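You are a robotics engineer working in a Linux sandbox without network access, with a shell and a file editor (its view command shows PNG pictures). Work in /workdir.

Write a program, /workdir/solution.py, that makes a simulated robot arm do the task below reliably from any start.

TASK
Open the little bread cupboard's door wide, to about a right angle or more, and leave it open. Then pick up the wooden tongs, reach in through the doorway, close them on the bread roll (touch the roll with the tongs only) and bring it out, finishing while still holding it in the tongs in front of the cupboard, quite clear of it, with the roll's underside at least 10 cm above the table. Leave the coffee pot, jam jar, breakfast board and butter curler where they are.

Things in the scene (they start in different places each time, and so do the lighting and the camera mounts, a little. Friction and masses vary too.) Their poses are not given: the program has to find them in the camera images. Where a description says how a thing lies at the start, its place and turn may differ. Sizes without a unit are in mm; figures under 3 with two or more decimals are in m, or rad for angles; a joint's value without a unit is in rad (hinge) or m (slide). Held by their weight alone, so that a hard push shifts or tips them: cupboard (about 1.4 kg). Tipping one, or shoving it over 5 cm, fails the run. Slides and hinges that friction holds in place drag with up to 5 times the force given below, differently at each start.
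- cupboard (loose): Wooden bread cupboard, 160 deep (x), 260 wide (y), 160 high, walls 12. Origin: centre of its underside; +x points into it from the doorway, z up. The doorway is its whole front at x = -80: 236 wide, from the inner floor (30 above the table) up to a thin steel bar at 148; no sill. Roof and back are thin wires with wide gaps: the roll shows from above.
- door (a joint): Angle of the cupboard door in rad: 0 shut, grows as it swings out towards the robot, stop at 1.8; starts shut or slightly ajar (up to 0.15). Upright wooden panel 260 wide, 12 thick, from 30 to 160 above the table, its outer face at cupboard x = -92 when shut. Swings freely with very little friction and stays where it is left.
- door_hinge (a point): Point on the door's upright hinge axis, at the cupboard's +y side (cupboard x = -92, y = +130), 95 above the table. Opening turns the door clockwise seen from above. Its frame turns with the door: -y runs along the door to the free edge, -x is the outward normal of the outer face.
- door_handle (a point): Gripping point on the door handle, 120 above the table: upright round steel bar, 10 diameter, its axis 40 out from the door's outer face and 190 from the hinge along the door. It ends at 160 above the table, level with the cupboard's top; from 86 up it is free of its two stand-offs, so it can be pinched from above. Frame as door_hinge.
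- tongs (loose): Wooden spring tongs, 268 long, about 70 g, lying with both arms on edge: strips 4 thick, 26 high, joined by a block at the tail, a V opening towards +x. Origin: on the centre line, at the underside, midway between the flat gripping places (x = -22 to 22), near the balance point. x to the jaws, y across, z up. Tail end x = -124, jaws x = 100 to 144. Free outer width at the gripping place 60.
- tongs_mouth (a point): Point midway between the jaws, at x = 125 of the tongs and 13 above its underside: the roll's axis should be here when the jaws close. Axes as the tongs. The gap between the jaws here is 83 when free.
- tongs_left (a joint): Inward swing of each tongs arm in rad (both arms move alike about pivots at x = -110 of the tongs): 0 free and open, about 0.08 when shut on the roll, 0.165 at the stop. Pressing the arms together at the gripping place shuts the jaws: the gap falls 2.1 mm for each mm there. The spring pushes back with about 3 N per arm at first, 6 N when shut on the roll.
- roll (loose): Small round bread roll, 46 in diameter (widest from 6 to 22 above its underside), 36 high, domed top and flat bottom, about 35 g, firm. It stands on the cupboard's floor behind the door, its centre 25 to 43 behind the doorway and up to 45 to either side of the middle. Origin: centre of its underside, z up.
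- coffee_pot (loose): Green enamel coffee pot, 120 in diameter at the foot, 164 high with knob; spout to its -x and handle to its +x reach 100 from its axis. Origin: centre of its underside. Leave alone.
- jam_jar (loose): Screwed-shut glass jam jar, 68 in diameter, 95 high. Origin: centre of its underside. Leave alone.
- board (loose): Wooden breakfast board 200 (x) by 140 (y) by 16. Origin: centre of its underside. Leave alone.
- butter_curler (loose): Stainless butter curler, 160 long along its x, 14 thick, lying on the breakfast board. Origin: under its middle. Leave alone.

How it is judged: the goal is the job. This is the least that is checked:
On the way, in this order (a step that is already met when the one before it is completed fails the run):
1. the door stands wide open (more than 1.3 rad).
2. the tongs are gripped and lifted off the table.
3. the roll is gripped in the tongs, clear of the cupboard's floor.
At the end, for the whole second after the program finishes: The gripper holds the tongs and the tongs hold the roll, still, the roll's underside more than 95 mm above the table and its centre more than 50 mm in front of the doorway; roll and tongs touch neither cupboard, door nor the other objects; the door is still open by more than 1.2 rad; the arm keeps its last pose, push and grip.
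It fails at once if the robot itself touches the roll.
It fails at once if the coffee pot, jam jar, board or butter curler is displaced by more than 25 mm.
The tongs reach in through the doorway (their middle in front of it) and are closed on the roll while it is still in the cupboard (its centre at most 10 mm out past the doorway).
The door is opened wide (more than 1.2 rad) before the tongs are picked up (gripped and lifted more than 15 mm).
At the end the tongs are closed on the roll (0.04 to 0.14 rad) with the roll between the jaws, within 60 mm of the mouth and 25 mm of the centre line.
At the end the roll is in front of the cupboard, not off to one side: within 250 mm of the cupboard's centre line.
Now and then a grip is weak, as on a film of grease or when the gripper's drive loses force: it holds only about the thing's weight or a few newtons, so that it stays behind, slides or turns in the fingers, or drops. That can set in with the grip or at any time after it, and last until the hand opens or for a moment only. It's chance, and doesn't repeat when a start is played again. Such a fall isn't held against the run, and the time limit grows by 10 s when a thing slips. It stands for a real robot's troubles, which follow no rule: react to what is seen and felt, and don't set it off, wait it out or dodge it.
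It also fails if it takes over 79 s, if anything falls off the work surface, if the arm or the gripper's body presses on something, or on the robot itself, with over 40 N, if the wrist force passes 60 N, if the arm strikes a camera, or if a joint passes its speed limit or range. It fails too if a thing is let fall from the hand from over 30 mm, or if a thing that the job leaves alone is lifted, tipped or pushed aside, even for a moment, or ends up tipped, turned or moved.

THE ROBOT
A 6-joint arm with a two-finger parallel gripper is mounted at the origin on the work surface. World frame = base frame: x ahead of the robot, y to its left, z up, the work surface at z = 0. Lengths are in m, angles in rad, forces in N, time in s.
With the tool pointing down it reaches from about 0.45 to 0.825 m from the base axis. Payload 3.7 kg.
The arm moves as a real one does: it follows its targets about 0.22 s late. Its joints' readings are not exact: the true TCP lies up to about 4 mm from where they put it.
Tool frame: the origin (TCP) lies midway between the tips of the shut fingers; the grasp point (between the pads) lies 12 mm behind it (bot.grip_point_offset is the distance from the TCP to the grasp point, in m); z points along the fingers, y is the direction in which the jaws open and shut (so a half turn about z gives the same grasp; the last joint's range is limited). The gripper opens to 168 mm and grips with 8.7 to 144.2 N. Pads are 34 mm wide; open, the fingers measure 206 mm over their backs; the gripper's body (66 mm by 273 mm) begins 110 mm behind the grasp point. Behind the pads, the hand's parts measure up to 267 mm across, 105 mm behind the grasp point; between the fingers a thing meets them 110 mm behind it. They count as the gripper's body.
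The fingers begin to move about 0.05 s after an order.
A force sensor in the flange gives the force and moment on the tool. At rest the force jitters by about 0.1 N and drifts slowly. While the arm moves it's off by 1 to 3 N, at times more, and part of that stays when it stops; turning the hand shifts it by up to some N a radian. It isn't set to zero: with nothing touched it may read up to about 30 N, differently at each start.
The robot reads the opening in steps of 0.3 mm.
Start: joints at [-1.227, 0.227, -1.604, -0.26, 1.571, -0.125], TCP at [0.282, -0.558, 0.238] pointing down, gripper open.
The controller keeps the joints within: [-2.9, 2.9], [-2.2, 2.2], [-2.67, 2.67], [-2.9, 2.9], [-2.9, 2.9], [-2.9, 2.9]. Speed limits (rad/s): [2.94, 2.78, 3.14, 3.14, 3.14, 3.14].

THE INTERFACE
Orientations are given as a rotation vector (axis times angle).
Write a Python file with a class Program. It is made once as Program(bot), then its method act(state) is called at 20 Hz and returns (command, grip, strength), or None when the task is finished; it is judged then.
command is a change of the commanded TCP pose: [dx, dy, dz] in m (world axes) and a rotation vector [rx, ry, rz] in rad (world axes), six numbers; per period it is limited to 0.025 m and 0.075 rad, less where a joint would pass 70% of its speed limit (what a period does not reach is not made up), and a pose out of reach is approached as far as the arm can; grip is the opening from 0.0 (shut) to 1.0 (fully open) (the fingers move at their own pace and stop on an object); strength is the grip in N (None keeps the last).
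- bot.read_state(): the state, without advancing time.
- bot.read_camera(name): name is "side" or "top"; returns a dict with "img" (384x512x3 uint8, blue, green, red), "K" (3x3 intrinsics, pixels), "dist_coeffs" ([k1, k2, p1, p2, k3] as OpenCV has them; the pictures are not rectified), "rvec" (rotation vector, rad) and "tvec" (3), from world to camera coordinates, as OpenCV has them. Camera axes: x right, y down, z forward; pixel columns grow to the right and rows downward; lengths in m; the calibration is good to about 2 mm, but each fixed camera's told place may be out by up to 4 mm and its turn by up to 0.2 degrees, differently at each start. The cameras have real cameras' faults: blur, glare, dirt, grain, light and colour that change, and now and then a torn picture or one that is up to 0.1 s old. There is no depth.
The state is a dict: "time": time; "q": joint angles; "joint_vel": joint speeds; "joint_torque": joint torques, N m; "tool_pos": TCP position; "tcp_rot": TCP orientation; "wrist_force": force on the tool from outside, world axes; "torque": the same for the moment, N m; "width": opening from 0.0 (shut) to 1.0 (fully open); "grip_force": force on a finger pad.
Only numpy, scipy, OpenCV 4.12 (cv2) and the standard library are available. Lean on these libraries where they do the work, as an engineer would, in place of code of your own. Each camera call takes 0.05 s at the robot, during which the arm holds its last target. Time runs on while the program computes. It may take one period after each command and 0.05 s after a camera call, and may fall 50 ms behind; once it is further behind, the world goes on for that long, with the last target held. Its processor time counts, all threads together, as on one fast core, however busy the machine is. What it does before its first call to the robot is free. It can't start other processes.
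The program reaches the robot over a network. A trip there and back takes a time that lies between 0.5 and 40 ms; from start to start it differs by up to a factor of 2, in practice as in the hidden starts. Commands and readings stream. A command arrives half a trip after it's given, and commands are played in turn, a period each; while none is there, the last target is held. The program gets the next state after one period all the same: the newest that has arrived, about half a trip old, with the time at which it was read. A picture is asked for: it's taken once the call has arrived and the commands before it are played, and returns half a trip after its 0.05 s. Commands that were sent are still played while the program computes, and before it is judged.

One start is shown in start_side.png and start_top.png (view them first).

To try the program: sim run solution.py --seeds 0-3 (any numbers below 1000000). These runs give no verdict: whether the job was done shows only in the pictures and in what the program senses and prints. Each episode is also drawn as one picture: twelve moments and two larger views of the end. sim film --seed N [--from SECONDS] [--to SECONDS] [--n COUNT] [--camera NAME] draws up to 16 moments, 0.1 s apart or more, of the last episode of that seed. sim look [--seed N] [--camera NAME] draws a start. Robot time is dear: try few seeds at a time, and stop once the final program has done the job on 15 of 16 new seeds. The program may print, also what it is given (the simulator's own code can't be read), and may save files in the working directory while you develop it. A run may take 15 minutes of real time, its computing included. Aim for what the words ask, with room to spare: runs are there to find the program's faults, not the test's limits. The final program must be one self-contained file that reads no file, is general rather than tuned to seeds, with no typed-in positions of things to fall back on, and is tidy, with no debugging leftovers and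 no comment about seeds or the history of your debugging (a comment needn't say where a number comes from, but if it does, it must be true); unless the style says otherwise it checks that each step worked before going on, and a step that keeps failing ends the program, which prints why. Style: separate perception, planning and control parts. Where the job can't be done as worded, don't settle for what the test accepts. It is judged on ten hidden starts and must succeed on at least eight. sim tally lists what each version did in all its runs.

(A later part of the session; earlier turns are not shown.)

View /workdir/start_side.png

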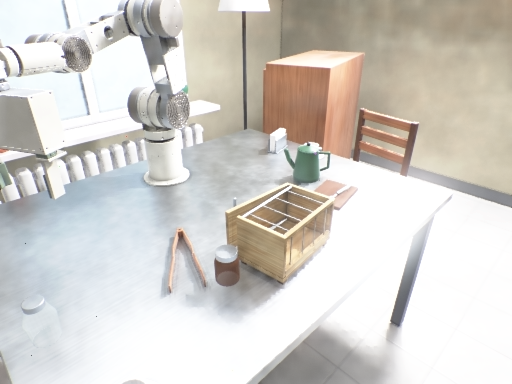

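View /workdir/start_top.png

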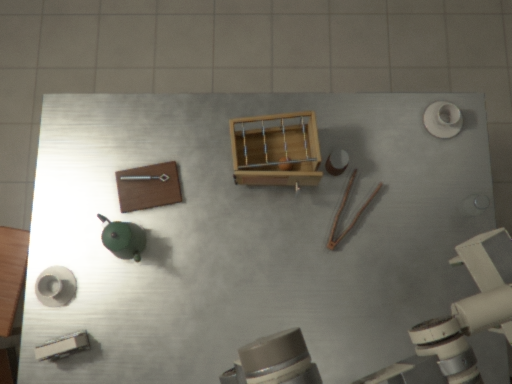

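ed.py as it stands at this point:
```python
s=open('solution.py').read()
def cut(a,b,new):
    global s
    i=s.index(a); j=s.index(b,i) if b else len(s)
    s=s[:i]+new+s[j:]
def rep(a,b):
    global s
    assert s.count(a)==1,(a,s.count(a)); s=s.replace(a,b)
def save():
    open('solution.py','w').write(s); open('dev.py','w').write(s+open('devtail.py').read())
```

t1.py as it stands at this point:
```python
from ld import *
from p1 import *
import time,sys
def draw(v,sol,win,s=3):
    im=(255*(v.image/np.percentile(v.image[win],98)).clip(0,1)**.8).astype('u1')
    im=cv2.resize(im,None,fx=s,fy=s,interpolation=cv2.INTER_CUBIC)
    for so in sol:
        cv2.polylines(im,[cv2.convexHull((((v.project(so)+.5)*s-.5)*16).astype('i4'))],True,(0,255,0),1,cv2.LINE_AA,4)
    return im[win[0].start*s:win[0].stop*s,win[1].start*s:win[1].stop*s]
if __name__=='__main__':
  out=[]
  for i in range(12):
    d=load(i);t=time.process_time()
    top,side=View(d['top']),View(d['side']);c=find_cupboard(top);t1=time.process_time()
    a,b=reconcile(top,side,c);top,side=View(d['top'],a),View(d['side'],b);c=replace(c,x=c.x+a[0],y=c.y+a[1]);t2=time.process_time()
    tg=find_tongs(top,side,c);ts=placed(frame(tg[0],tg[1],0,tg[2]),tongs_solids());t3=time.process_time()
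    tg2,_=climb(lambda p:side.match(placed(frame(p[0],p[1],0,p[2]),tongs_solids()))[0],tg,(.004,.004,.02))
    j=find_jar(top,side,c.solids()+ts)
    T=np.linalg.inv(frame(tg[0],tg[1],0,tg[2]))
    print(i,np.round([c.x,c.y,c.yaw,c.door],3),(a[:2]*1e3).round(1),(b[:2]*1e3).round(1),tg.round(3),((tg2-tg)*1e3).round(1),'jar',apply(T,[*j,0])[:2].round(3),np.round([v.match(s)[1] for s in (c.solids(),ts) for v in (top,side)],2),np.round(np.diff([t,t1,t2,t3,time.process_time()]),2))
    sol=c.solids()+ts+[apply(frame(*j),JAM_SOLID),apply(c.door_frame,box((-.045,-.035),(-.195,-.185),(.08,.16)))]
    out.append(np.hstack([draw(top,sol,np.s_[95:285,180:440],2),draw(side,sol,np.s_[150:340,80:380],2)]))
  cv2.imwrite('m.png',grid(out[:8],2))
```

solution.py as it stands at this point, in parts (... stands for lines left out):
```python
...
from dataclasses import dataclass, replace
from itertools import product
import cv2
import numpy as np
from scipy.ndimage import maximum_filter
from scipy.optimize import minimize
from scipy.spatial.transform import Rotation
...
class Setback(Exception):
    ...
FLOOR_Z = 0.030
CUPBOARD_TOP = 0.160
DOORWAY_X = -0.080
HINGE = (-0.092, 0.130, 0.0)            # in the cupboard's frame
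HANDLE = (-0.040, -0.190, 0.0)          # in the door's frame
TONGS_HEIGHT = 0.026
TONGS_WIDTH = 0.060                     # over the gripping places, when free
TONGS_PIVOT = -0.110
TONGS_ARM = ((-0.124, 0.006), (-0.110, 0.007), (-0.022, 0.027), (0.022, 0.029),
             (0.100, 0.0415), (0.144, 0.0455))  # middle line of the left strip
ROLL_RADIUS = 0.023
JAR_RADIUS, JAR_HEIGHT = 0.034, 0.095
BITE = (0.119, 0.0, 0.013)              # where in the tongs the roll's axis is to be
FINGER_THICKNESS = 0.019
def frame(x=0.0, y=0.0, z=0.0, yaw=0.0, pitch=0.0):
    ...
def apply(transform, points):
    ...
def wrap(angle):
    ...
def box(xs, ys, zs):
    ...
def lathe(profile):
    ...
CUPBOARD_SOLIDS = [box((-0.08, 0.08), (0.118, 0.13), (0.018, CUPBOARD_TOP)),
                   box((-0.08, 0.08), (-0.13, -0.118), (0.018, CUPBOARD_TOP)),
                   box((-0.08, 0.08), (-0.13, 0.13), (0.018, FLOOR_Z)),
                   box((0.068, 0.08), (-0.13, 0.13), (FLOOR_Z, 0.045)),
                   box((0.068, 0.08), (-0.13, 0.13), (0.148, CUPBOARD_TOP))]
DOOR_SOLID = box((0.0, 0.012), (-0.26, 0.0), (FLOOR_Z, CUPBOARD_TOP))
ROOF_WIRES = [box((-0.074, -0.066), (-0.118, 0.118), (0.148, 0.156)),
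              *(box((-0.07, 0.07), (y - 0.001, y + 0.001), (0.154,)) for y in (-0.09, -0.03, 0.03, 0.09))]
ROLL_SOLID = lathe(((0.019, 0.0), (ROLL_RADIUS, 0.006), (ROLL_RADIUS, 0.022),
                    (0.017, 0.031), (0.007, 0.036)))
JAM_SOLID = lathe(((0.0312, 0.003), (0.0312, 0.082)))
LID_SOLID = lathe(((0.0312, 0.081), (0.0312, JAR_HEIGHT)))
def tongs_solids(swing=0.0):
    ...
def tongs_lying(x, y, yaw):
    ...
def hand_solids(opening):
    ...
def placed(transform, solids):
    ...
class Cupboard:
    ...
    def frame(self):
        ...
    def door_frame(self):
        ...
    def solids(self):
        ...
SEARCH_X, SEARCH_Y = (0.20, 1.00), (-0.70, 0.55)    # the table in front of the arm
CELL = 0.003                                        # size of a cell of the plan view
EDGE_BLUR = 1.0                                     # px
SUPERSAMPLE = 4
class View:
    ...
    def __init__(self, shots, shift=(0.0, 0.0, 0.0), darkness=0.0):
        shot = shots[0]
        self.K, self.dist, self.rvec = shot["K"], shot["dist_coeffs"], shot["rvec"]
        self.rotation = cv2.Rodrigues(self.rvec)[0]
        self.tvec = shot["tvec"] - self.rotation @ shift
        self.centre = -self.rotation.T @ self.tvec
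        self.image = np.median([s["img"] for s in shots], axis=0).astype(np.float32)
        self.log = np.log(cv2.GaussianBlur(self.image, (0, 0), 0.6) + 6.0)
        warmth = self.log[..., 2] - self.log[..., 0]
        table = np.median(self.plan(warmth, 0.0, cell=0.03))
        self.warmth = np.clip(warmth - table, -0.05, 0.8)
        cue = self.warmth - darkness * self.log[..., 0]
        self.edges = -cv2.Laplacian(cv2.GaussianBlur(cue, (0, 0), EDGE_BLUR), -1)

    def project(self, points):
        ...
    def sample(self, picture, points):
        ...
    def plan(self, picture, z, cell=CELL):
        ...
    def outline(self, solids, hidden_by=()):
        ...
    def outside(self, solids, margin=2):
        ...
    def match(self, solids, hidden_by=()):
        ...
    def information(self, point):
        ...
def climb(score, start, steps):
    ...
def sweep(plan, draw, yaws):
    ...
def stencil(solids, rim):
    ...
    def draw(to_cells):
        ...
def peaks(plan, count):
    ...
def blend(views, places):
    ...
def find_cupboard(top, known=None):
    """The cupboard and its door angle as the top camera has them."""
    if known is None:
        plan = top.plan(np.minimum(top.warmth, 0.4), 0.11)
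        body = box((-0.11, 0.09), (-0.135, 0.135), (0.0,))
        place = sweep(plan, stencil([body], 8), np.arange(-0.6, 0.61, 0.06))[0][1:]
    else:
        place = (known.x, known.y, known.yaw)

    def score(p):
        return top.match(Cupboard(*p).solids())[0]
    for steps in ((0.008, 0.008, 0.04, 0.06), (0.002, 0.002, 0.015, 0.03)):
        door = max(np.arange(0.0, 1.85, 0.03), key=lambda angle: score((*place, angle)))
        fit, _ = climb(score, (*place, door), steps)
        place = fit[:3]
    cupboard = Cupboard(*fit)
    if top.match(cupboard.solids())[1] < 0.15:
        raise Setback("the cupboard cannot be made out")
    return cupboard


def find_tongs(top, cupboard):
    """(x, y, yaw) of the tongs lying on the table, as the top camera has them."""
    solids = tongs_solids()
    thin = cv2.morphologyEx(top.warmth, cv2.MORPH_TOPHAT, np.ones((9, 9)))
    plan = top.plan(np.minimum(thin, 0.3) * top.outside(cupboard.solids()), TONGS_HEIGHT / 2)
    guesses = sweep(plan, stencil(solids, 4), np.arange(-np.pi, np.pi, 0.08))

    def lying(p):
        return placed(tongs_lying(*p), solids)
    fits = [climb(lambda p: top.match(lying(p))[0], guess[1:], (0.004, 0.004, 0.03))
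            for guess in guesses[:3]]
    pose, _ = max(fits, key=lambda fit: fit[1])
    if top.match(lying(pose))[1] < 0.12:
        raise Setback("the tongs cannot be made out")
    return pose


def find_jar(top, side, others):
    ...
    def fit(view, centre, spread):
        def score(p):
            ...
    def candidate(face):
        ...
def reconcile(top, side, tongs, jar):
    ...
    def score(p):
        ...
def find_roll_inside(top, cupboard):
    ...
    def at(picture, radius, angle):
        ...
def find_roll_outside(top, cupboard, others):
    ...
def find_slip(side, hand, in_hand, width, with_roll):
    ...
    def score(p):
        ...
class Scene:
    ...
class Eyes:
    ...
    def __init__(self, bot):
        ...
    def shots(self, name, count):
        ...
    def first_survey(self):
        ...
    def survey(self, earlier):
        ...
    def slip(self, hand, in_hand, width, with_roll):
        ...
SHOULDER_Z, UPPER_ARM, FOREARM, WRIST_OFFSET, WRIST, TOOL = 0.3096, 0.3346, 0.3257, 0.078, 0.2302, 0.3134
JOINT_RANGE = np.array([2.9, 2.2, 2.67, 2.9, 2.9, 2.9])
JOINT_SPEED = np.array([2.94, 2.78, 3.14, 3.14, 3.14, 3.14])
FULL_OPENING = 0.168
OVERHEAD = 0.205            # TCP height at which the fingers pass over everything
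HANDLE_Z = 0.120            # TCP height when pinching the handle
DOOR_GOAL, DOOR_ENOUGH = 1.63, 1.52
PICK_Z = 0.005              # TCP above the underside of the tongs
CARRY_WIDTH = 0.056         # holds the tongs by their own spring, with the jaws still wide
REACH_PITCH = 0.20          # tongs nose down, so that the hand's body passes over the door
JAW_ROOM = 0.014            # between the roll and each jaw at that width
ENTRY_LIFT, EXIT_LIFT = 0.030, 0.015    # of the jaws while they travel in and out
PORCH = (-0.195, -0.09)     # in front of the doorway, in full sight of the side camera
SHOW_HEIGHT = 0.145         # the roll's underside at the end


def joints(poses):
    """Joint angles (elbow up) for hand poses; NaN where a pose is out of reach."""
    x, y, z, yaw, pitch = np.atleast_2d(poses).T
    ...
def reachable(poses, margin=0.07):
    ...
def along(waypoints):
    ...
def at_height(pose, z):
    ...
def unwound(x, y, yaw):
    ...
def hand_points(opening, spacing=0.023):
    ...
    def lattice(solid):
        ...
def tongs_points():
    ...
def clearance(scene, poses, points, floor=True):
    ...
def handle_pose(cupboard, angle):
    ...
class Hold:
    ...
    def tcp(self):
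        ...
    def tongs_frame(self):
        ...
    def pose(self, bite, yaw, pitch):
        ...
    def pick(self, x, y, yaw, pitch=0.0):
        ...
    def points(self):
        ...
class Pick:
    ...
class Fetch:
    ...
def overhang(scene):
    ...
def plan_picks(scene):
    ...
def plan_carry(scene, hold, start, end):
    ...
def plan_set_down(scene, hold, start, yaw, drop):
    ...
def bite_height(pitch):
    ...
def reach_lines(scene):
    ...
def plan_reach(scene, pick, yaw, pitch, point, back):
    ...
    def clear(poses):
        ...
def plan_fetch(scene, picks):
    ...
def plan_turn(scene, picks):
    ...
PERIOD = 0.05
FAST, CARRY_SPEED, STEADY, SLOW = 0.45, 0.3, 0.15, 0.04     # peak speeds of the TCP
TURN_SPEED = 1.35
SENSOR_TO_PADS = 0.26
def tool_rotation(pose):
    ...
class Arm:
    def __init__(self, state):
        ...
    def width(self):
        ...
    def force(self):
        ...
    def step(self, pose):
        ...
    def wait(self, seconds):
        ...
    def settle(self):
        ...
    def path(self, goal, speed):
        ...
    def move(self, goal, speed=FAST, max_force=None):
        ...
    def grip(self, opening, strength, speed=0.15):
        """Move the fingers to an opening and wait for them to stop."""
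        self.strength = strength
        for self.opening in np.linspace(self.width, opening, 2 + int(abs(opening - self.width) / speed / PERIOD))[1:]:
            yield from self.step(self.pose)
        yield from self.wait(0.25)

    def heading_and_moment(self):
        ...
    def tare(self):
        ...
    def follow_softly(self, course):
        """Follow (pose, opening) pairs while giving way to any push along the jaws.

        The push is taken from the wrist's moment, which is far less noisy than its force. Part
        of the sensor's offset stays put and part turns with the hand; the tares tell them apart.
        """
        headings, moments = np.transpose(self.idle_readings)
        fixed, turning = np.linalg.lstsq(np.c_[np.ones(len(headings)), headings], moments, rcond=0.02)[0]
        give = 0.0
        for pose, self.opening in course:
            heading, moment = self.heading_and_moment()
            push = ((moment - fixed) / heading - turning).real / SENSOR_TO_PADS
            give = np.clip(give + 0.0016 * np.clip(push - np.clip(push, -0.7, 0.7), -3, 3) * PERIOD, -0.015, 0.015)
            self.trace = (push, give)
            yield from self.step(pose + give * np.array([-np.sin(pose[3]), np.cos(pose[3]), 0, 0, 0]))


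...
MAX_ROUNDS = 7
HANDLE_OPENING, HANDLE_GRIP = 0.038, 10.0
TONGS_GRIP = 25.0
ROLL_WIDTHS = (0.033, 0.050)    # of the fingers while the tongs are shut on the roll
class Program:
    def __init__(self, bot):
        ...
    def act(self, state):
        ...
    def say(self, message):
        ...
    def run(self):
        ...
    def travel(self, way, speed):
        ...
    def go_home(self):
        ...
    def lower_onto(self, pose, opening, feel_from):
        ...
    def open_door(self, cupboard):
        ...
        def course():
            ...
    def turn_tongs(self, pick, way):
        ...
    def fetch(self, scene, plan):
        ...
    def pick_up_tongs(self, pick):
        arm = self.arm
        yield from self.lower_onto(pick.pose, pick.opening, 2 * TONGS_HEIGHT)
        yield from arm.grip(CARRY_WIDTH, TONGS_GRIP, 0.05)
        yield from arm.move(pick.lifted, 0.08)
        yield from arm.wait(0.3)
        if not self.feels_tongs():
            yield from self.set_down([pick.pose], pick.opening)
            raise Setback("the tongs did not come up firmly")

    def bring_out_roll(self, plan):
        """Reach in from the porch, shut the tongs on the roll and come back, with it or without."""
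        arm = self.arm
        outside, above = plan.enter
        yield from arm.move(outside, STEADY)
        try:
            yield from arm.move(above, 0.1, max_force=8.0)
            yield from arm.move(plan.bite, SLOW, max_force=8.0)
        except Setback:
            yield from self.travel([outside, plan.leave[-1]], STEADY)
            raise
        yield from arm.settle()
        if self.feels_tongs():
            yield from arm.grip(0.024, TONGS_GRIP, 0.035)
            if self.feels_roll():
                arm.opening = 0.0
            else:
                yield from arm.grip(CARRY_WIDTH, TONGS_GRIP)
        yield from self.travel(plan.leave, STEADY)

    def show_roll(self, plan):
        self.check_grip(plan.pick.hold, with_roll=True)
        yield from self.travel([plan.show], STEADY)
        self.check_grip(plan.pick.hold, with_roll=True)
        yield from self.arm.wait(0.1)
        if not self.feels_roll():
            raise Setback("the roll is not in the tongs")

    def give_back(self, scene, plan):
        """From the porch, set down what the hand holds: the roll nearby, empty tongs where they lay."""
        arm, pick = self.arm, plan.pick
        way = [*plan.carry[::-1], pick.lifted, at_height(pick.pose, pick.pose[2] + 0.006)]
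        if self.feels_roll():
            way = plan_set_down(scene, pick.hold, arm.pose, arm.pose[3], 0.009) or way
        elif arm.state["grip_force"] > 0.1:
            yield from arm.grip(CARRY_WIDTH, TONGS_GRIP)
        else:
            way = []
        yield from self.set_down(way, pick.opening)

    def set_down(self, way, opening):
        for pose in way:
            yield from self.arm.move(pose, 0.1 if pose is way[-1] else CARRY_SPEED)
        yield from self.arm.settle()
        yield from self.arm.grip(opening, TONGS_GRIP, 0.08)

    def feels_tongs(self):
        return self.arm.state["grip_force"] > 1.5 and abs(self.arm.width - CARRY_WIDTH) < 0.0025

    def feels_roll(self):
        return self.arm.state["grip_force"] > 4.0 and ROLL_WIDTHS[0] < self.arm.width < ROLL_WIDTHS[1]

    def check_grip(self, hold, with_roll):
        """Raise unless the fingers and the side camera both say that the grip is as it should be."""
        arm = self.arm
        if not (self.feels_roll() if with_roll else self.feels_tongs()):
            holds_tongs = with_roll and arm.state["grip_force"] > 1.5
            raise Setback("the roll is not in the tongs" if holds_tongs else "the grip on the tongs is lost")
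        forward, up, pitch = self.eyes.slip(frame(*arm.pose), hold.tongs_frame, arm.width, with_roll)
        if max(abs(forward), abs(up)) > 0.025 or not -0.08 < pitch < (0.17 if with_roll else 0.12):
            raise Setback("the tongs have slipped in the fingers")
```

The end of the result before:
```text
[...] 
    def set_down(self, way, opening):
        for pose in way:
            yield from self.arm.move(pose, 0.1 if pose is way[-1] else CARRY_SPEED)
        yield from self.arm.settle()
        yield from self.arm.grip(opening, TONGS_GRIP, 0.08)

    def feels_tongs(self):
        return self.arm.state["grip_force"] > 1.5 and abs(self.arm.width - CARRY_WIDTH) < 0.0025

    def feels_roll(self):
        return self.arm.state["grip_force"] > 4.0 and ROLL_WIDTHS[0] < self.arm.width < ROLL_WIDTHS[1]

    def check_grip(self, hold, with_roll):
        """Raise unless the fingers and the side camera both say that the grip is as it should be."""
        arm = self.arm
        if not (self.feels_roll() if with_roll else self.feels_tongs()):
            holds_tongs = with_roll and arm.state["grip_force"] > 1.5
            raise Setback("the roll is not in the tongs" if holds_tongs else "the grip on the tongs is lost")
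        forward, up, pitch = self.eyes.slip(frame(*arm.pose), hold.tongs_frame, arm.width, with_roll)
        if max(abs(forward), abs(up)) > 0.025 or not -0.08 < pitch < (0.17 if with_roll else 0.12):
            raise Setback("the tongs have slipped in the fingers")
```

```bash
cd /workdir; python3 - <<'E'
from ed import *
rep("            self.trace = (push, give)\n","")
rep('''        for self.opening in np.linspace(self.width, opening, 2 + int(abs(opening - self.width) / speed / PERIOD))[1:]:
''','''        periods = 1 + int(abs(opening - self.width) / speed / PERIOD)
        for target in np.linspace(self.width, opening, periods + 1)[1:]:
            self.opening = target
''')
rep('''        for pose, self.opening in course:
''','''        for pose, opening in course:
            self.opening = opening
''')
rep('''        self.image = np.median([s["img"] for s in shots], axis=0).astype(np.float32)
        self.log = np.log(cv2.GaussianBlur(self.image,''','''        image = np.median([s["img"] for s in shots], axis=0).astype(np.float32)
        self.log = np.log(cv2.GaussianBlur(image,''')
rep('''        self.K, self.dist, self.rvec = shot["K"], shot["dist_coeffs"], shot["rvec"]
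        self.rotation = cv2.Rodrigues(self.rvec)[0]''','''        self.K, self.dist = shot["K"], shot["dist_coeffs"]
        self.rotation = cv2.Rodrigues(shot["rvec"])[0]''')
rep('[1] < 0.15:','[1] < 0.1:');rep('[1] < 0.12:','[1] < 0.09:')
rep('yield from self.set_down([pick.pose], pick.opening)','yield from self.set_down([pick.pose] if self.feels_anything() else [], pick.opening)')
cut('''        if self.feels_roll():
            way = plan_set_down''','    def set_down','''        if ROLL_WIDTHS[0] < arm.width < ROLL_WIDTHS[1]:
            way = plan_set_down(scene, pick.hold, arm.pose, arm.pose[3], 0.009) or way
        else:
            yield from arm.grip(CARRY_WIDTH, TONGS_GRIP)
        yield from self.set_down(way if self.feels_anything() else [], pick.opening)

''')
cut('    def feels_tongs','    def check_grip','''    def feels_anything(self):
        return self.arm.state["grip_force"] > 0.1 and self.arm.width > 0.005

    def feels_tongs(self):
        """The fingers are at the carrying width, against the tongs' spring."""
        return self.arm.state["grip_force"] > 1.5 and abs(self.arm.width - CARRY_WIDTH) < 0.0025

    def feels_roll(self):
        """The fingers are held apart by more than the tongs' spring alone could bear."""
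        return self.arm.state["grip_force"] > TONGS_GRIP / 2 and ROLL_WIDTHS[0] < self.arm.width < ROLL_WIDTHS[1]

''')
rep('''holds_tongs = with_roll and arm.state["grip_force"] > 1.5
            raise Setback("the roll is not in the tongs" if holds_tongs''','''holds_tongs = with_roll and self.feels_anything()
            raise Setback("the roll is not firmly in the tongs" if holds_tongs''')
rep('''        if not self.feels_roll():
            raise Setback("the roll is not in the tongs")''','''        if not self.feels_roll():
            raise Setback("the roll is not firmly in the tongs")''')
rep('''PORCH = (-0.195, -0.09)      # in front of the doorway, in full sight of the side camera''','''PORCH = (-0.195, -0.09)     # cupboard frame: in front of the doorway, in sight of the side camera''')
save()
E
sed -i 's/im=(255\*(v.image\/np.percentile(v.image\[win\],98))/I=np.exp(v.log)-6;im=(255*(I\/np.percentile(I[win],98))/' t1.py
sed -n 312,690p solution.py
```

```text

    def candidate(face):
        away = (face - top.centre[:2]) / np.linalg.norm(face - top.centre[:2])
        seen_top, top_score = fit(top, face + 0.02 * away, 0.012)
        seen_side, side_score = fit(side, seen_top, 0.007)
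        if np.linalg.norm(seen_side - seen_top) > 0.022:
            seen_side, side_score = seen_top, 0.0
        around = top.sample(loose[0], apply(frame(*seen_top), [lathe([(0.06, 0.03), (0.075, 0.03)])]))
        merit = np.sqrt(max(top_score, 0.0) * max(side_score, 0.05)) - 3 * np.percentile(around, 90)
        return merit, blend(views, (seen_top, seen_side))
    plans = [cv2.GaussianBlur(view.plan(picture, 0.025), (0, 0), 5) for view, picture in zip(views, loose)]
    small = cv2.morphologyEx(plans[0], cv2.MORPH_TOPHAT, np.ones((27, 27)))
    return max(map(candidate, peaks(small * (plans[1] + 0.1), 8)), key=lambda found: found[0])[1]


def reconcile(top, side, tongs, jar):
    """Shifts of the two cameras that make them agree about where the tongs lie."""
    solids, jam, lid = tongs_solids(), *placed(frame(*jar), (JAM_SOLID, LID_SOLID))

    def score(p):
        return side.match([*placed(tongs_lying(*p, tongs[2]), solids), jam], [lid])[0]
    seen_top = tongs[:2]
    start = max((seen_top + d for d in product((-0.008, 0.0, 0.008), repeat=2)), key=score)
    seen_side, _ = climb(score, start, (0.003, 0.003))
    if np.linalg.norm(seen_side - seen_top) > 0.02:
        return np.zeros(3), np.zeros(3)
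    agreed = blend((top, side), (seen_top, seen_side))
    return np.append(agreed - seen_top, 0.0), np.append(agreed - seen_side, 0.0)


def find_roll_inside(top, cupboard):
    """The roll's underside if it stands on the cupboard's floor, else None.

    The roll is redder than wood of the same brightness (shaded wood is redder than lit wood).
    Every place is scored by that step round a circle, leaving out what the roof's wires hide.
    """
    x, y = np.meshgrid(np.arange(-0.115, 0.095, 0.001), np.arange(-0.13, 0.13, 0.001), indexing="ij")
    grid = apply(cupboard.frame, np.dstack([x, y, np.full_like(x, FLOOR_Z + 0.016)]))
    floor = apply(cupboard.frame, box((-0.078, 0.05), (-0.108, 0.108), (FLOOR_Z,)))
    clear = top.outside(placed(cupboard.frame, ROOF_WIRES), 1) * (1 - top.outside([floor], 0))
    red, green, clear = (top.sample(picture, grid) for picture in
                         (top.log[..., 2] - top.log[..., 1], top.log[..., 1], clear))
    shading = np.polyfit(green[clear > 0.99], red[clear > 0.99], 1)[0]
    red -= np.clip(shading, -0.3, 0.0) * green
    edge = 32

    def at(picture, radius, angle):
        i, j = (edge + round(1000 * radius * f(angle)) for f in (np.cos, np.sin))
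        return picture[i:i + x.shape[0] - 2 * edge, j:j + x.shape[1] - 2 * edge]
    total, weight = 0.0, 8.0
    for angle in np.linspace(0, 2 * np.pi, 48, endpoint=False):
        inner, outer = (ROLL_RADIUS - 0.005, angle), (ROLL_RADIUS + 0.004, angle)
        step = at(red, *inner) - at(red, *outer) + 0.06 * np.abs(at(green, *inner) - at(green, *outer))
        seen = at(clear, *inner) * at(clear, *outer)
        total, weight = total + seen * np.tanh(step / 0.15), weight + seen
    score = cv2.GaussianBlur(total / weight, (0, 0), 1.5)
    i, j = np.unravel_index(score.argmax(), score.shape)
    return np.append(grid[i + edge, j + edge, :2], FLOOR_Z) if score[i, j] > 0.1 else None


def find_roll_outside(top, cupboard, others):
    """The roll's underside if it has fallen on the table, else None: a warm disc on its own."""
    loose = np.maximum(top.warmth, 0) * top.outside(others, 1)
    blobs = cv2.morphologyEx(cv2.GaussianBlur(top.plan(loose, 0.018), (0, 0), 3), cv2.MORPH_TOPHAT, np.ones((25, 25)))
    for guess in peaks(blobs, 8):
        place, _ = climb(lambda p: top.match([apply(frame(*p), ROLL_SOLID)])[0], guess, (0.004, 0.004))
        rings = np.array([lathe([(radius, 0.018)]) for radius in (0.004, 0.011, 0.036, 0.045)])
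        values = top.sample(loose, apply(frame(*place), rings))
        inner, outer = np.percentile(values[:2], 25), np.percentile(values[2:], 90)
        if inner > 0.2 and outer < 0.45 * inner and np.hypot(*(place - (cupboard.x, cupboard.y))) < 0.6:
            return np.append(place, 0.0)
    return None


def find_slip(side, hand, in_hand, width, with_roll):
    """How the tongs have moved in the fingers: (forward, up, nose down).

    `hand` is the hand's frame and `in_hand` the frame in which it picked the tongs up.
    """
    solids = tongs_solids((TONGS_WIDTH - width) / 2 / -TONGS_PIVOT)
    if with_roll:
        solids.append(ROLL_SOLID + (BITE[0], 0.0, -0.009))
    solids = placed(frame(z=-TONGS_HEIGHT / 2), solids)
    middle = hand @ in_hand @ frame(z=TONGS_HEIGHT / 2)
    body, *fingers = placed(hand, hand_solids(width))
    screens = [body, min(fingers, key=lambda finger: np.linalg.norm(finger.mean(0) - side.centre))]

    def score(p):
        return side.match(placed(middle @ frame(p[0], 0.0, p[1], 0.0, p[2]), solids), screens)[0]
    steps = (0.005, 0.003, 0.03)
    level = climb(score, max(((0.0, up, 0.0) for up in np.arange(-0.012, 0.013, 0.004)), key=score), steps)
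    turned = climb(score, max(product((0.0,), (-0.016, -0.008, 0.0), np.arange(-0.9, 1.2, 0.07)), key=score), steps)
    return turned[0] if turned[1] > 1.3 * level[1] else level[0]


@dataclass(frozen=True)
class Scene:
    cupboard: Cupboard
    tongs: np.ndarray           # x, y, yaw
    jar: np.ndarray             # x, y
    roll: np.ndarray | None     # centre of its underside


class Eyes:
    """Takes the pictures and keeps the corrections to the cameras' told places."""

    def __init__(self, bot):
        self.bot = bot
        self.top_shift = self.side_shift = np.zeros(3)

    def shots(self, name, count):
        return [self.bot.read_camera(name) for _ in range(count)]

    def first_survey(self):
        """The things on the table; the arm must be out of the way."""
        top, side = View(self.shots("top", 5)), View(self.shots("side", 3))
        cupboard = find_cupboard(top)
        tongs = find_tongs(top, cupboard)
        jar = find_jar(top, side, cupboard.solids() + placed(tongs_lying(*tongs), tongs_solids()))
        self.top_shift, self.side_shift = reconcile(top, side, tongs, jar)
        dx, dy, _ = self.top_shift
        return Scene(replace(cupboard, x=cupboard.x + dx, y=cupboard.y + dy), tongs + (dx, dy, 0.0), jar, None)

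    def survey(self, earlier):
        """The scene again, now with the roll; the arm must be out of the way."""
        top = View(self.shots("top", 7), self.top_shift)
        cupboard = find_cupboard(top, earlier.cupboard)
        tongs = find_tongs(top, cupboard)
        roll = None
        if earlier.roll is not None:
            others = [*cupboard.solids(), *placed(tongs_lying(*tongs), tongs_solids()),
                      *placed(frame(*earlier.jar), (JAM_SOLID, LID_SOLID))]
            roll = find_roll_outside(top, cupboard, others)
        if roll is None and cupboard.door > DOOR_ENOUGH:
            roll = find_roll_inside(top, cupboard)
        return Scene(cupboard, tongs, earlier.jar, roll)

    def slip(self, hand, in_hand, width, with_roll):
        return find_slip(View(self.shots("side", 3), self.side_shift, darkness=0.6), hand, in_hand, width, with_roll)


# ======================================================================================
# Planning. A hand pose is (x, y, z, yaw, pitch) of the TCP: at yaw = pitch = 0 the fingers
# point down and the jaws open along y. Yaw is not wrapped, so that it tells how far the
# last joint is wound.
# ======================================================================================

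SHOULDER_Z, UPPER_ARM, FOREARM, WRIST_OFFSET, WRIST, TOOL = 0.3096, 0.3346, 0.3257, 0.078, 0.2302, 0.3134
JOINT_RANGE = np.array([2.9, 2.2, 2.67, 2.9, 2.9, 2.9])
JOINT_SPEED = np.array([2.94, 2.78, 3.14, 3.14, 3.14, 3.14])
FULL_OPENING = 0.168

OVERHEAD = 0.205            # TCP height at which the fingers pass over everything
HANDLE_Z = 0.120            # TCP height when pinching the handle
DOOR_GOAL, DOOR_ENOUGH = 1.63, 1.52
PICK_Z = 0.005              # TCP above the underside of the tongs
CARRY_WIDTH = 0.056         # holds the tongs by their own spring, with the jaws still wide
REACH_PITCH = 0.20          # tongs nose down, so that the hand's body passes over the door
JAW_ROOM = 0.014            # between the roll and each jaw at that width
ENTRY_LIFT, EXIT_LIFT = 0.030, 0.015    # of the jaws while they travel in and out
PORCH = (-0.195, -0.09)     # in front of the doorway, in full sight of the side camera
SHOW_HEIGHT = 0.145         # the roll's underside at the end


def joints(poses):
    """Joint angles (elbow up) for hand poses; NaN where a pose is out of reach."""
    x, y, z, yaw, pitch = np.atleast_2d(poses).T
    lean = np.sin(pitch)
    wx, wy = x + TOOL * lean * np.cos(yaw), y + TOOL * lean * np.sin(yaw)
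    with np.errstate(invalid="ignore"):
        base = np.arctan2(wy, wx) - np.arcsin(WRIST_OFFSET / np.hypot(wx, wy))
        turn = yaw - base
        tilt = np.arctan2(np.cos(pitch), -lean * np.cos(turn))
        out = wx * np.cos(base) + wy * np.sin(base) - WRIST * np.sin(tilt)
        up = z + TOOL * np.cos(pitch) - SHOULDER_Z - WRIST * np.cos(tilt)
        elbow = np.arccos((out ** 2 + up ** 2 - UPPER_ARM ** 2 - FOREARM ** 2) / (2 * UPPER_ARM * FOREARM))
    shoulder = np.arctan2(out, up) - np.arctan2(FOREARM * np.sin(elbow), UPPER_ARM + FOREARM * np.cos(elbow))
    last = -turn + wrap(turn - np.arctan2(np.sin(turn) * np.cos(pitch), np.cos(turn)))
    return np.c_[base, shoulder, -elbow, tilt - shoulder - elbow,
                 np.pi / 2 - np.arcsin(lean * np.sin(turn)), last]


def reachable(poses, margin=0.07):
    q = joints(poses)
    return bool(np.all(np.abs(q) < JOINT_RANGE - margin) and np.all(q[:, 2] < -0.25 - margin))


def along(waypoints):
    """Poses at short steps along the straight legs between waypoints."""
    legs = []
    for a, b in zip(waypoints, waypoints[1:]):
        length = np.linalg.norm((b - a) * (1, 1, 1, 0.15, 0.15))
        legs.append(np.linspace(a, b, 2 + int(length / 0.015)))
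    return np.vstack(legs)


def at_height(pose, z):
    return np.array([pose[0], pose[1], z, pose[3], pose[4]])


def unwound(x, y, yaw):
    """The yaw, up to whole turns, that winds the last joint least at (x, y)."""
    base = np.arctan2(y, x) - np.arcsin(WRIST_OFFSET / np.hypot(x, y))
    return base + wrap(yaw - base)


def hand_points(opening, spacing=0.023):
    """Points all over the fingers and the lower part of the body, in the hand's frame."""
    def lattice(solid):
        low, high = solid.min(0), np.minimum(solid.max(0), (1.0, 1.0, 0.16))
        return box(*(np.linspace(a, b, 1 + int(np.ceil((b - a) / spacing))) for a, b in zip(low, high)))
    return np.vstack([lattice(solid) for solid in hand_solids(opening)])


def tongs_points():
    x = np.linspace(TONGS_ARM[0][0], TONGS_ARM[-1][0], 15)
    y = np.interp(x, *zip(*TONGS_ARM)) - (TONGS_WIDTH - CARRY_WIDTH) / 2 * (1 - x / TONGS_PIVOT) + 0.002
    return np.vstack([np.c_[x, side * y, np.full_like(x, z)] for side in (-1, 1) for z in (0.0, TONGS_HEIGHT)])


def clearance(scene, poses, points, floor=True):
    """Least distance from points fixed in the hand to the cupboard, door and jar, over the poses."""
    world = np.vstack([apply(frame(*pose), points) for pose in poses])
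    roof = box((-0.075, 0.08), (-0.13, 0.13), (0.148, CUPBOARD_TOP))
    handle = box((-0.045, 0.0), (-0.195, -0.185), (0.04, CUPBOARD_TOP))
    walls = [s for s in CUPBOARD_SOLIDS if floor or s[:, 2].max() > FLOOR_Z]
    gaps = [np.maximum(np.hypot(*(world[:, :2] - scene.jar).T) - JAR_RADIUS, world[:, 2] - JAR_HEIGHT)]
    for place, solids in ((scene.cupboard.frame, [*walls, roof]), (scene.cupboard.door_frame, [DOOR_SOLID, handle])):
        local = apply(np.linalg.inv(place), world)
        gaps += [np.maximum(s.min(0) - local, local - s.max(0)).max(1) for s in solids]
    return min(gap.min() for gap in gaps)


def handle_pose(cupboard, angle):
    """Hand pose that pinches the handle, jaws along the door, with the door at `angle`."""
    x, y, _ = apply(replace(cupboard, door=angle).door_frame, HANDLE)
    return np.array([x, y, HANDLE_Z, cupboard.yaw - angle, 0.0])


@dataclass(frozen=True)
class Hold:
    """A way to hold the tongs: the hand turned by `turn` (0 or +-pi) and leaning to their jaws."""
    turn: float
    lean: float

    @property
    def tcp(self):
        """The TCP in the tongs' frame.

        The open tongs bear on the pads' front edges, so the pads sit back to bring those edges
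        near the balance point; the more so when leaning back lifts and shortens that contact.
        """
        return np.array([-0.005 + 0.028 * min(self.lean, 0.0), 0.0, PICK_Z + 0.017 * abs(np.sin(self.lean))])

    @property
    def tongs_frame(self):
        """The tongs in the hand's frame."""
        return np.linalg.inv(frame(*self.tcp, self.turn, self.lean * np.cos(self.turn)))

    def pose(self, bite, yaw, pitch):
        """Hand pose that puts the tongs' bite at a point, with the tongs at this yaw and pitch."""
        tcp = bite + apply(frame(yaw=yaw, pitch=pitch), self.tcp - BITE)
        return np.array([*tcp, yaw + self.turn, (pitch + self.lean) * np.cos(self.turn)])

    def pick(self, x, y, yaw, pitch=0.0):
        """Hand pose for tongs that lie with their tail on the table."""
        bite = apply(frame(x, y, TONGS_ARM[0][0] * np.sin(pitch), yaw, pitch), BITE)
        return self.pose(bite, unwound(x, y, yaw + self.turn) - self.turn, pitch)

    def points(self):
        """Points on the hand and on the held tongs, in the hand's frame."""
        return hand_points(CARRY_WIDTH), apply(self.tongs_frame, tongs_points())


@dataclass(frozen=True)
class Pick:
    hold: Hold
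    pose: np.ndarray
    opening: float
    lifted: np.ndarray  # the tongs just free of what they lay on


@dataclass(frozen=True)
class Fetch:
    """The hand's way from picking up the tongs to showing the roll."""
    pick: Pick
    carry: list         # from above the pick to the porch
    enter: list         # from the porch to above the roll
    bite: np.ndarray    # jaws astride the roll
    leave: list         # from there back to the porch
    show: np.ndarray


def overhang(scene):
    """How far the tongs reach in over the cupboard's floor, as they do if dropped in the doorway."""
    relative = np.linalg.inv(scene.cupboard.frame) @ tongs_lying(*scene.tongs)
    x, y = TONGS_ARM[-1]
    tips = apply(relative, [(x, y, 0.0), (x, -y, 0.0)])
    inside = tips[(np.abs(tips[:, 1]) < 0.12) & (np.abs(tips[:, 0]) < -DOORWAY_X)]
    return (inside[:, 0].max() - DOORWAY_X) / max(relative[0, 0], 0.5) if len(inside) else 0.0


def plan_picks(scene):
    """The ways to pick up the tongs: the upright ones first, unless they are cramped."""
    inside = overhang(scene)
    pitch = -np.arcsin(FLOOR_Z / max(TONGS_ARM[-1][0] - TONGS_ARM[0][0] - inside, 0.12)) if inside else 0.0
    hands = {opening: hand_points(opening, 0.012) for opening in np.arange(0.068, 0.089, 0.004)}
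    picks = []
    for lean, turn in product((0.0, -0.15, 0.15, -0.3), (0.0, np.pi, -np.pi)):
        hold = Hold(turn, lean)
        pose = hold.pick(*scene.tongs, pitch)
        lifted = at_height(pose, pose[2] + 0.024)
        if inside:
            bite = apply(tongs_lying(*scene.tongs), (BITE[0] - inside - 0.04, 0.0, FLOOR_Z + 0.045))
            lifted = hold.pose(bite, pose[3] - turn, REACH_PITCH)
        if not reachable(along([pose, lifted])):
            continue
        # The fingers share what room there is between the tongs and their neighbours.
        room, opening = max((min((opening - TONGS_WIDTH) / 2, clearance(scene, [pose], points)), opening)
                            for opening, points in hands.items())
        if room > 0.001:
            picks.append((min(room, 0.007), Pick(hold, pose, opening, lifted)))
    if not picks:
        raise Setback("the hand cannot get at the tongs where they lie")
    return [pick for _, pick in sorted(picks, key=lambda entry: -entry[0])]


def plan_carry(scene, hold, start, end):
    """The lowest clear way for the held tongs between two poses, or None."""
    points = np.vstack(hold.points())
    away = np.append(start[:2] - (scene.cupboard.x, scene.cupboard.y), (0.0, 0.0, 0.0))
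    away *= 0.08 / np.linalg.norm(away)
    for height in (0.06, 0.125, 0.225):
        up, over = (at_height(pose, max(height, pose[2])) for pose in (start, end))
        for way in ([up, over, end], [up, up + away, over + away / 2, end]):
            if reachable(along([start, *way])) and clearance(scene, along(way), points) > 0.02:
                return way
    return None


def plan_set_down(scene, hold, start, yaw, drop):
    """A way to the nearest free place from which the tongs can be picked up again, or None."""
    points = np.vstack(hold.points())
    for shift in sorted(product(np.arange(-0.12, 0.13, 0.03), np.arange(-0.3, 0.13, 0.03)), key=np.linalg.norm):
        x, y = start[:2] + shift
        place = np.array([x, y, hold.tcp[2] + drop, yaw, hold.lean * np.cos(hold.turn)])
        if 0.44 < np.hypot(x, y) < 0.7 and reachable(place) and clearance(scene, [place], points) > 0.035:
            way = plan_carry(scene, hold, start, place)
            if way:
                return way
    return None


def bite_height(pitch):
    """Height of the bite above the roll's underside that keeps the jaws' tips just off the floor."""
    return 0.004 + BITE[2] * np.cos(pitch) + (TONGS_ARM[-1][0] - BITE[0]) * np.sin(pitch)


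def reach_lines(scene):
    """Lines on which to reach, best first: (yaw, pitch, bite point, step from it back into the open)."""
    cupboard = scene.cupboard
    x, y, _ = apply(np.linalg.inv(cupboard.frame), scene.roll)
    slants = (0.0, 0.1, -0.1, 0.2, 0.3, -0.2)
    if scene.roll[2] == 0:
        for pitch, slant in product((REACH_PITCH, 0.5, 0.8), (*slants, 0.5, 0.7, -0.5, 1.0, -0.9, 1.4, -1.4)):
            yield cupboard.yaw + slant, pitch, scene.roll + (0.0, 0.0, bite_height(pitch)), np.array([0.0, 0.0, 0.035])
        return
    for pitch, slant in product((REACH_PITCH, 0.3), slants):
        # Next to a wall the jaw on that side goes midway between the wall and the roll,
        # or, where there is no room for that, keeps off the wall and nudges the roll.
        tongs = apply(frame(x, y, yaw=slant), tongs_points() - BITE)
        to_wall = 0.118 - (np.sign(y) * tongs[tongs[:, 0] > DOORWAY_X, 1]).max()
        aside = -np.sign(y) * max(0.0, (JAW_ROOM - to_wall) / 2, 0.003 - to_wall)
        back = x - DOORWAY_X + 0.055
        yield (cupboard.yaw + slant, pitch, apply(cupboard.frame, (x, y + aside, FLOOR_Z + bite_height(pitch))),
               cupboard.frame[:3, :3] @ (-back, 2 * aside - back * np.tan(slant), 0.0))


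def plan_reach(scene, pick, yaw, pitch, point, back):
Traceback (most recent call last):
  File "<stdin>", line 46, in <module>
  File "/workdir/ed.py", line 8, in rep
    assert s.count(a)==1,(a,s.count(a)); s=s.replace(a,b)
           ^^^^^^^^^^^^^
AssertionError: ('PORCH = (-0.195, -0.09)      # in front of the doorway, in full sight of the side camera', 0)
```

```bash
cd /workdir; python3 - <<'E'
from ed import *
rep("            self.trace = (push, give)\n","")
rep('''        for self.opening in np.linspace(self.width, opening, 2 + int(abs(opening - self.width) / speed / PERIOD))[1:]:
''','''        periods = 1 + int(abs(opening - self.width) / speed / PERIOD)
        for target in np.linspace(self.width, opening, periods + 1)[1:]:
            self.opening = target
''')
rep('''        for pose, self.opening in course:
''','''        for pose, opening in course:
            self.opening = opening
''')
rep('''        self.image = np.median([s["img"] for s in shots], axis=0).astype(np.float32)
        self.log = np.log(cv2.GaussianBlur(self.image,''','''        image = np.median([s["img"] for s in shots], axis=0).astype(np.float32)
        self.log = np.log(cv2.GaussianBlur(image,''')
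rep('''        self.K, self.dist, self.rvec = shot["K"], shot["dist_coeffs"], shot["rvec"]
        self.rotation = cv2.Rodrigues(self.rvec)[0]''','''        self.K, self.dist = shot["K"], shot["dist_coeffs"]
        self.rotation = cv2.Rodrigues(shot["rvec"])[0]''')
rep('[1] < 0.15:','[1] < 0.1:');rep('[1] < 0.12:','[1] < 0.09:')
rep('yield from self.set_down([pick.pose], pick.opening)','yield from self.set_down([pick.pose] if self.feels_anything() else [], pick.opening)')
cut('''        if self.feels_roll():
            way = plan_set_down''','    def set_down','''        if ROLL_WIDTHS[0] < arm.width < ROLL_WIDTHS[1]:
            way = plan_set_down(scene, pick.hold, arm.pose, arm.pose[3], 0.009) or way
        else:
            yield from arm.grip(CARRY_WIDTH, TONGS_GRIP)
        yield from self.set_down(way if self.feels_anything() else [], pick.opening)

''')
cut('    def feels_tongs','    def check_grip','''    def feels_anything(self):
        return self.arm.state["grip_force"] > 0.1 and self.arm.width > 0.005

    def feels_tongs(self):
        """The fingers are at the carrying width, against the tongs' spring."""
        return self.arm.state["grip_force"] > 1.5 and abs(self.arm.width - CARRY_WIDTH) < 0.0025

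    def feels_roll(self):
        """The fingers are held apart against more force than the tongs' spring alone could bear."""
        return self.arm.state["grip_force"] > TONGS_GRIP / 2 and ROLL_WIDTHS[0] < self.arm.width < ROLL_WIDTHS[1]

''')
rep('''holds_tongs = with_roll and arm.state["grip_force"] > 1.5
            raise Setback("the roll is not in the tongs" if holds_tongs''','''holds_tongs = with_roll and self.feels_anything()
            raise Setback("the roll is not firmly in the tongs" if holds_tongs''')
rep('''        if not self.feels_roll():
            raise Setback("the roll is not in the tongs")''','''        if not self.feels_roll():
            raise Setback("the roll is not firmly in the tongs")''')
rep('# in front of the doorway, in full sight of the side camera','# cupboard frame: in front of the doorway, in sight of the side camera')
rep('''REACH_PITCH = 0.20          # tongs nose down, so that the hand's body passes over the door
JAW_ROOM = 0.014            # between the roll and each jaw at that width
''','''JAW_ROOM = 0.014            # between the roll and each jaw at that width
REACH_PITCH = 0.20          # tongs nose down, so that the hand's body passes over the door
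''')
rep('''        red -= np.clip''','''        red -= np.clip''') if 0 else None
rep('''    edge = 32
''','''    edge = 32       # cells of 1 mm
''')
save()
E
cat > fault2.py <<'E'

_Q=Program
class Program(_Q):
    """test only: the handle is let go mid-swing, and the tongs stay behind at the first lift"""
    t0=None; t1=None
    def act(s, st):
        r=super().act(st)
        if r is None: return r
        t=st['time']
        if s.t0 is None and s.arm.opening==0 and s.arm.pose[3]<-.8: s.t0=t
        if s.t1 is None and abs(s.arm.opening-CARRY_WIDTH)<1e-6 and st['grip_force']>2 and s.arm.pose[2]<.02: s.t1=t
        if s.t0 and t<s.t0+.7: return r[0],.05/.168,r[2]
        if s.t1 and t<s.t1+.85: return r[0],.068/.168,r[2]
        return r
E
cat dev.py fault2.py > fF.py; (cat dev.py; echo "LEG,DELAY,WIDTH=3,1.0,.056"; cat fault.py) > fB.py
sim run fF.py --seeds 35; sim run fB.py --seeds 36
```

```text
seed 35: ran (65.88 s, 2.59 s of it while the program computed)
  peaks (forces smoothed over 0.04 s; joint_speed as a share of its limit): {'wrist_N': 6.69, 'joint_speed': 0.5}
  printed:
        first_survey cup [0.6512 0.0566 0.1638 0.0389] tongs [ 0.4766 -0.4139 -2.9984] jar [ 0.5654 -0.2325] roll None
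     11.3 s: setback: the handle is not in the fingers
        survey cup [0.6515 0.0559 0.1623 0.8221] tongs [ 0.4766 -0.4138 -2.9982] jar [ 0.5654 -0.2325] roll None
        survey cup [0.651  0.0566 0.1625 1.6349] tongs [ 0.4766 -0.4139 -2.9988] jar [ 0.5654 -0.2325] roll [-0.052 -0.044  0.03 ]
        plan_fetch Hold(turn=0.0, lean=0.0) open 0.088 h 0.125 n 4 bite [ 0.4853 -0.0152  0.0685  0.1625  0.2   ] q6 [ 2.1664 -0.3091]
     38.9 s: setback: the tongs did not come up firmly
        survey cup [0.651  0.0566 0.1616 1.6333] tongs [ 0.4772 -0.4141 -2.9974] jar [ 0.5654 -0.2325] roll [-0.052 -0.044  0.03 ]
        plan_fetch Hold(turn=0.0, lean=0.0) open 0.088 h 0.125 n 4 bite [ 0.4853 -0.015   0.0685  0.1616  0.2   ] q6 [ 2.1655 -0.3079]
        slip [-0.0079 -0.0034  0.0347] w 0.0561
        slip [-0.007  -0.0032  0.0439] w 0.0423
        slip [-0.0058 -0.0054  0.0375] w 0.0423
     64.6 s: done: the roll is held in the tongs in front of the open cupboard
    saved 42
seed 35 drawn, picture: /workdir/pics/film_57_35.png
1 run
seed 36: ran (62.57 s, 2.23 s of it while the program computed)
  peaks (forces smoothed over 0.04 s; joint_speed as a share of its limit): {'wrist_N': 6.9, 'joint_speed': 0.47}
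  printed:
        first_survey cup [ 0.6826 -0.0355 -0.0387  0.0087] tongs [ 0.4482 -0.2681  0.5173] jar [ 0.6015 -0.3297] roll None
        survey cup [ 0.6817 -0.0359 -0.0295  1.6392] tongs [ 0.448  -0.2682  0.5167] jar [ 0.6015 -0.3297] roll [0.014 0.079 0.03 ]
        plan_fetch Hold(turn=0.0, lean=-0.15) open 0.088 h 0.06 n 3 bite [0.5713 0.0237 0.0718 0.0705 0.05  ] q6 [-1.3092 -0.1613]
        slip [-0.0014 -0.0032  0.0114] w 0.0561
     37.8 s: setback: the roll is not firmly in the tongs
        survey cup [ 0.6817 -0.0357 -0.0302  1.6378] tongs [ 0.4489 -0.2675  0.5176] jar [ 0.6015 -0.3297] roll [-0.027  0.059  0.03 ]
        plan_fetch Hold(turn=0.0, lean=0.0) open 0.088 h 0.06 n 3 bite [ 0.5334  0.0278  0.0685 -0.0302  0.2   ] q6 [-1.2138 -0.0564]
        slip [-0.001  -0.0036  0.0162] w 0.0561
        slip [-0.0005 -0.0006  0.0225] w 0.0429
        slip [-0.001  -0.0034  0.0197] w 0.0429
     61.3 s: done: the roll is held in the tongs in front of the open cupboard
    saved 43
seed 36 drawn, picture: /workdir/pics/film_58_36.png
1 run
```

```bash
cd /workdir; md5sum solution.py; sim run solution.py --seeds 100-107; sim run solution.py --seeds 108-115
```

```text
9616091e720118bfae6f071693bd1bf8  solution.py
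seed 100: ran (37.48 s, 1.24 s of it while the program computed)
  peaks (forces smoothed over 0.04 s; joint_speed as a share of its limit): {'wrist_N': 4.37, 'joint_speed': 0.54}
  printed:
     36.2 s: done: the roll is held in the tongs in front of the open cupboard
seed 101: ran (72.51 s, 3.35 s of it while the program computed)
  peaks (forces smoothed over 0.04 s; joint_speed as a share of its limit): {'wrist_N': 3.16, 'joint_speed': 0.28}
  printed:
      8.2 s: setback: the handle is not in the fingers
     18.7 s: setback: the handle is not in the fingers
     29.2 s: setback: the handle is not in the fingers
     39.7 s: setback: the handle is not in the fingers
     50.2 s: setback: the handle is not in the fingers
     60.7 s: setback: the handle is not in the fingers
     71.2 s: setback: the handle is not in the fingers
     71.2 s: giving up: the handle is not in the fingers
seed 102: ran (36.46 s, 1.18 s of it while the program computed)
  peaks (forces smoothed over 0.04 s; joint_speed as a share of its limit): {'wrist_N': 6.84, 'joint_speed': 0.52}
  printed:
     35.2 s: done: the roll is held in the tongs in front of the open cupboard
seed 103: ran (36.16 s, 1.22 s of it while the program computed)
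  peaks (forces smoothed over 0.04 s; joint_speed as a share of its limit): {'wrist_N': 4.69, 'joint_speed': 0.48}
  printed:
     34.9 s: done: the roll is held in the tongs in front of the open cupboard
seed 104: ran (36.07 s, 1.12 s of it while the program computed)
  peaks (forces smoothed over 0.04 s; joint_speed as a share of its limit): {'wrist_N': 5.99, 'joint_speed': 0.53}
  printed:
     34.8 s: done: the roll is held in the tongs in front of the open cupboard
seed 105: ran (38.69 s, 1.22 s of it while the program computed)
  peaks (forces smoothed over 0.04 s; joint_speed as a share of its limit): {'wrist_N': 6.08, 'joint_speed': 0.52}
  printed:
     37.4 s: done: the roll is held in the tongs in front of the open cupboard
seed 106: ran (75.73 s, 3.32 s of it while the program computed)
  peaks (forces smoothed over 0.04 s; joint_speed as a share of its limit): {'wrist_N': 3.13, 'joint_speed': 0.3}
  printed:
      8.4 s: setback: the handle is not in the fingers
     19.4 s: setback: the handle is not in the fingers
     30.4 s: setback: the handle is not in the fingers
     41.4 s: setback: the handle is not in the fingers
     52.4 s: setback: the handle is not in the fingers
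     63.4 s: setback: the handle is not in the fingers
     74.4 s: setback: the handle is not in the fingers
     74.4 s: giving up: the handle is not in the fingers
seed 107: ran (38.21 s, 1.18 s of it while the program computed)
  peaks (forces smoothed over 0.04 s; joint_speed as a share of its limit): {'wrist_N': 6.05, 'joint_speed': 0.45}
  printed:
     36.9 s: done: the roll is held in the tongs in front of the open cupboard
seed 100 drawn, picture: /workdir/pics/film_66_100.png
seed 101 drawn, picture: /workdir/pics/film_66_101.png
seed 102 drawn, picture: /workdir/pics/film_66_102.png
seed 103 drawn, picture: /workdir/pics/film_66_103.png
seed 104 drawn, picture: /workdir/pics/film_66_104.png
seed 105 drawn, picture: /workdir/pics/film_66_105.png
seed 106 drawn, picture: /workdir/pics/film_66_106.png
seed 107 drawn, picture: /workdir/pics/film_66_107.png
8 run
seed 108: ran (35.18 s, 1.2 s of it while the program computed)
  peaks (forces smoothed over 0.04 s; joint_speed as a share of its limit): {'wrist_N': 6.59, 'joint_speed': 0.44}
  printed:
     33.9 s: done: the roll is held in the tongs in front of the open cupboard
seed 109: ran (37.3 s, 1.18 s of it while the program computed)
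  peaks (forces smoothed over 0.04 s; joint_speed as a share of its limit): {'wrist_N': 5.76, 'joint_speed': 0.49}
  printed:
     36.0 s: done: the roll is held in the tongs in front of the open cupboard
seed 110: ran (36.7 s, 1.18 s of it while the program computed)
  peaks (forces smoothed over 0.04 s; joint_speed as a share of its limit): {'wrist_N': 6.16, 'joint_speed': 0.54}
  printed:
     35.4 s: done: the roll is held in the tongs in front of the open cupboard
seed 111: ran (37.12 s, 1.19 s of it while the program computed)
  peaks (forces smoothed over 0.04 s; joint_speed as a share of its limit): {'wrist_N': 6.2, 'joint_speed': 0.5}
  printed:
     35.8 s: done: the roll is held in the tongs in front of the open cupboard
seed 112: ran (36.49 s, 1.21 s of it while the program computed)
  peaks (forces smoothed over 0.04 s; joint_speed as a share of its limit): {'wrist_N': 6.65, 'joint_speed': 0.49}
  printed:
     35.2 s: done: the roll is held in the tongs in front of the open cupboard
seed 113: ran (38.03 s, 1.25 s of it while the program computed)
  peaks (forces smoothed over 0.04 s; joint_speed as a share of its limit): {'wrist_N': 7.17, 'joint_speed': 0.53}
  printed:
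     36.7 s: done: the roll is held in the tongs in front of the open cupboard
seed 114: ran (35.12 s, 1.14 s of it while the program computed)
  peaks (forces smoothed over 0.04 s; joint_speed as a share of its limit): {'wrist_N': 6.44, 'joint_speed': 0.44}
  printed:
     33.8 s: done: the roll is held in the tongs in front of the open cupboard
seed 115: ran (35.93 s, 1.21 s of it while the program computed)
  peaks (forces smoothed over 0.04 s; joint_speed as a share of its limit): {'wrist_N': 6.57, 'joint_speed': 0.45}
  printed:
     34.6 s: done: the roll is held in the tongs in front of the open cupboard
seed 108 drawn, picture: /workdir/pics/film_74_108.png
seed 109 drawn, picture: /workdir/pics/film_74_109.png
seed 110 drawn, picture: /workdir/pics/film_74_110.png
seed 111 drawn, picture: /workdir/pics/film_74_111.png
seed 112 drawn, picture: /workdir/pics/film_74_112.png
seed 113 drawn, picture: /workdir/pics/film_74_113.png
seed 114 drawn, picture: /workdir/pics/film_74_114.png
seed 115 drawn, picture: /workdir/pics/film_74_115.png
8 run
```

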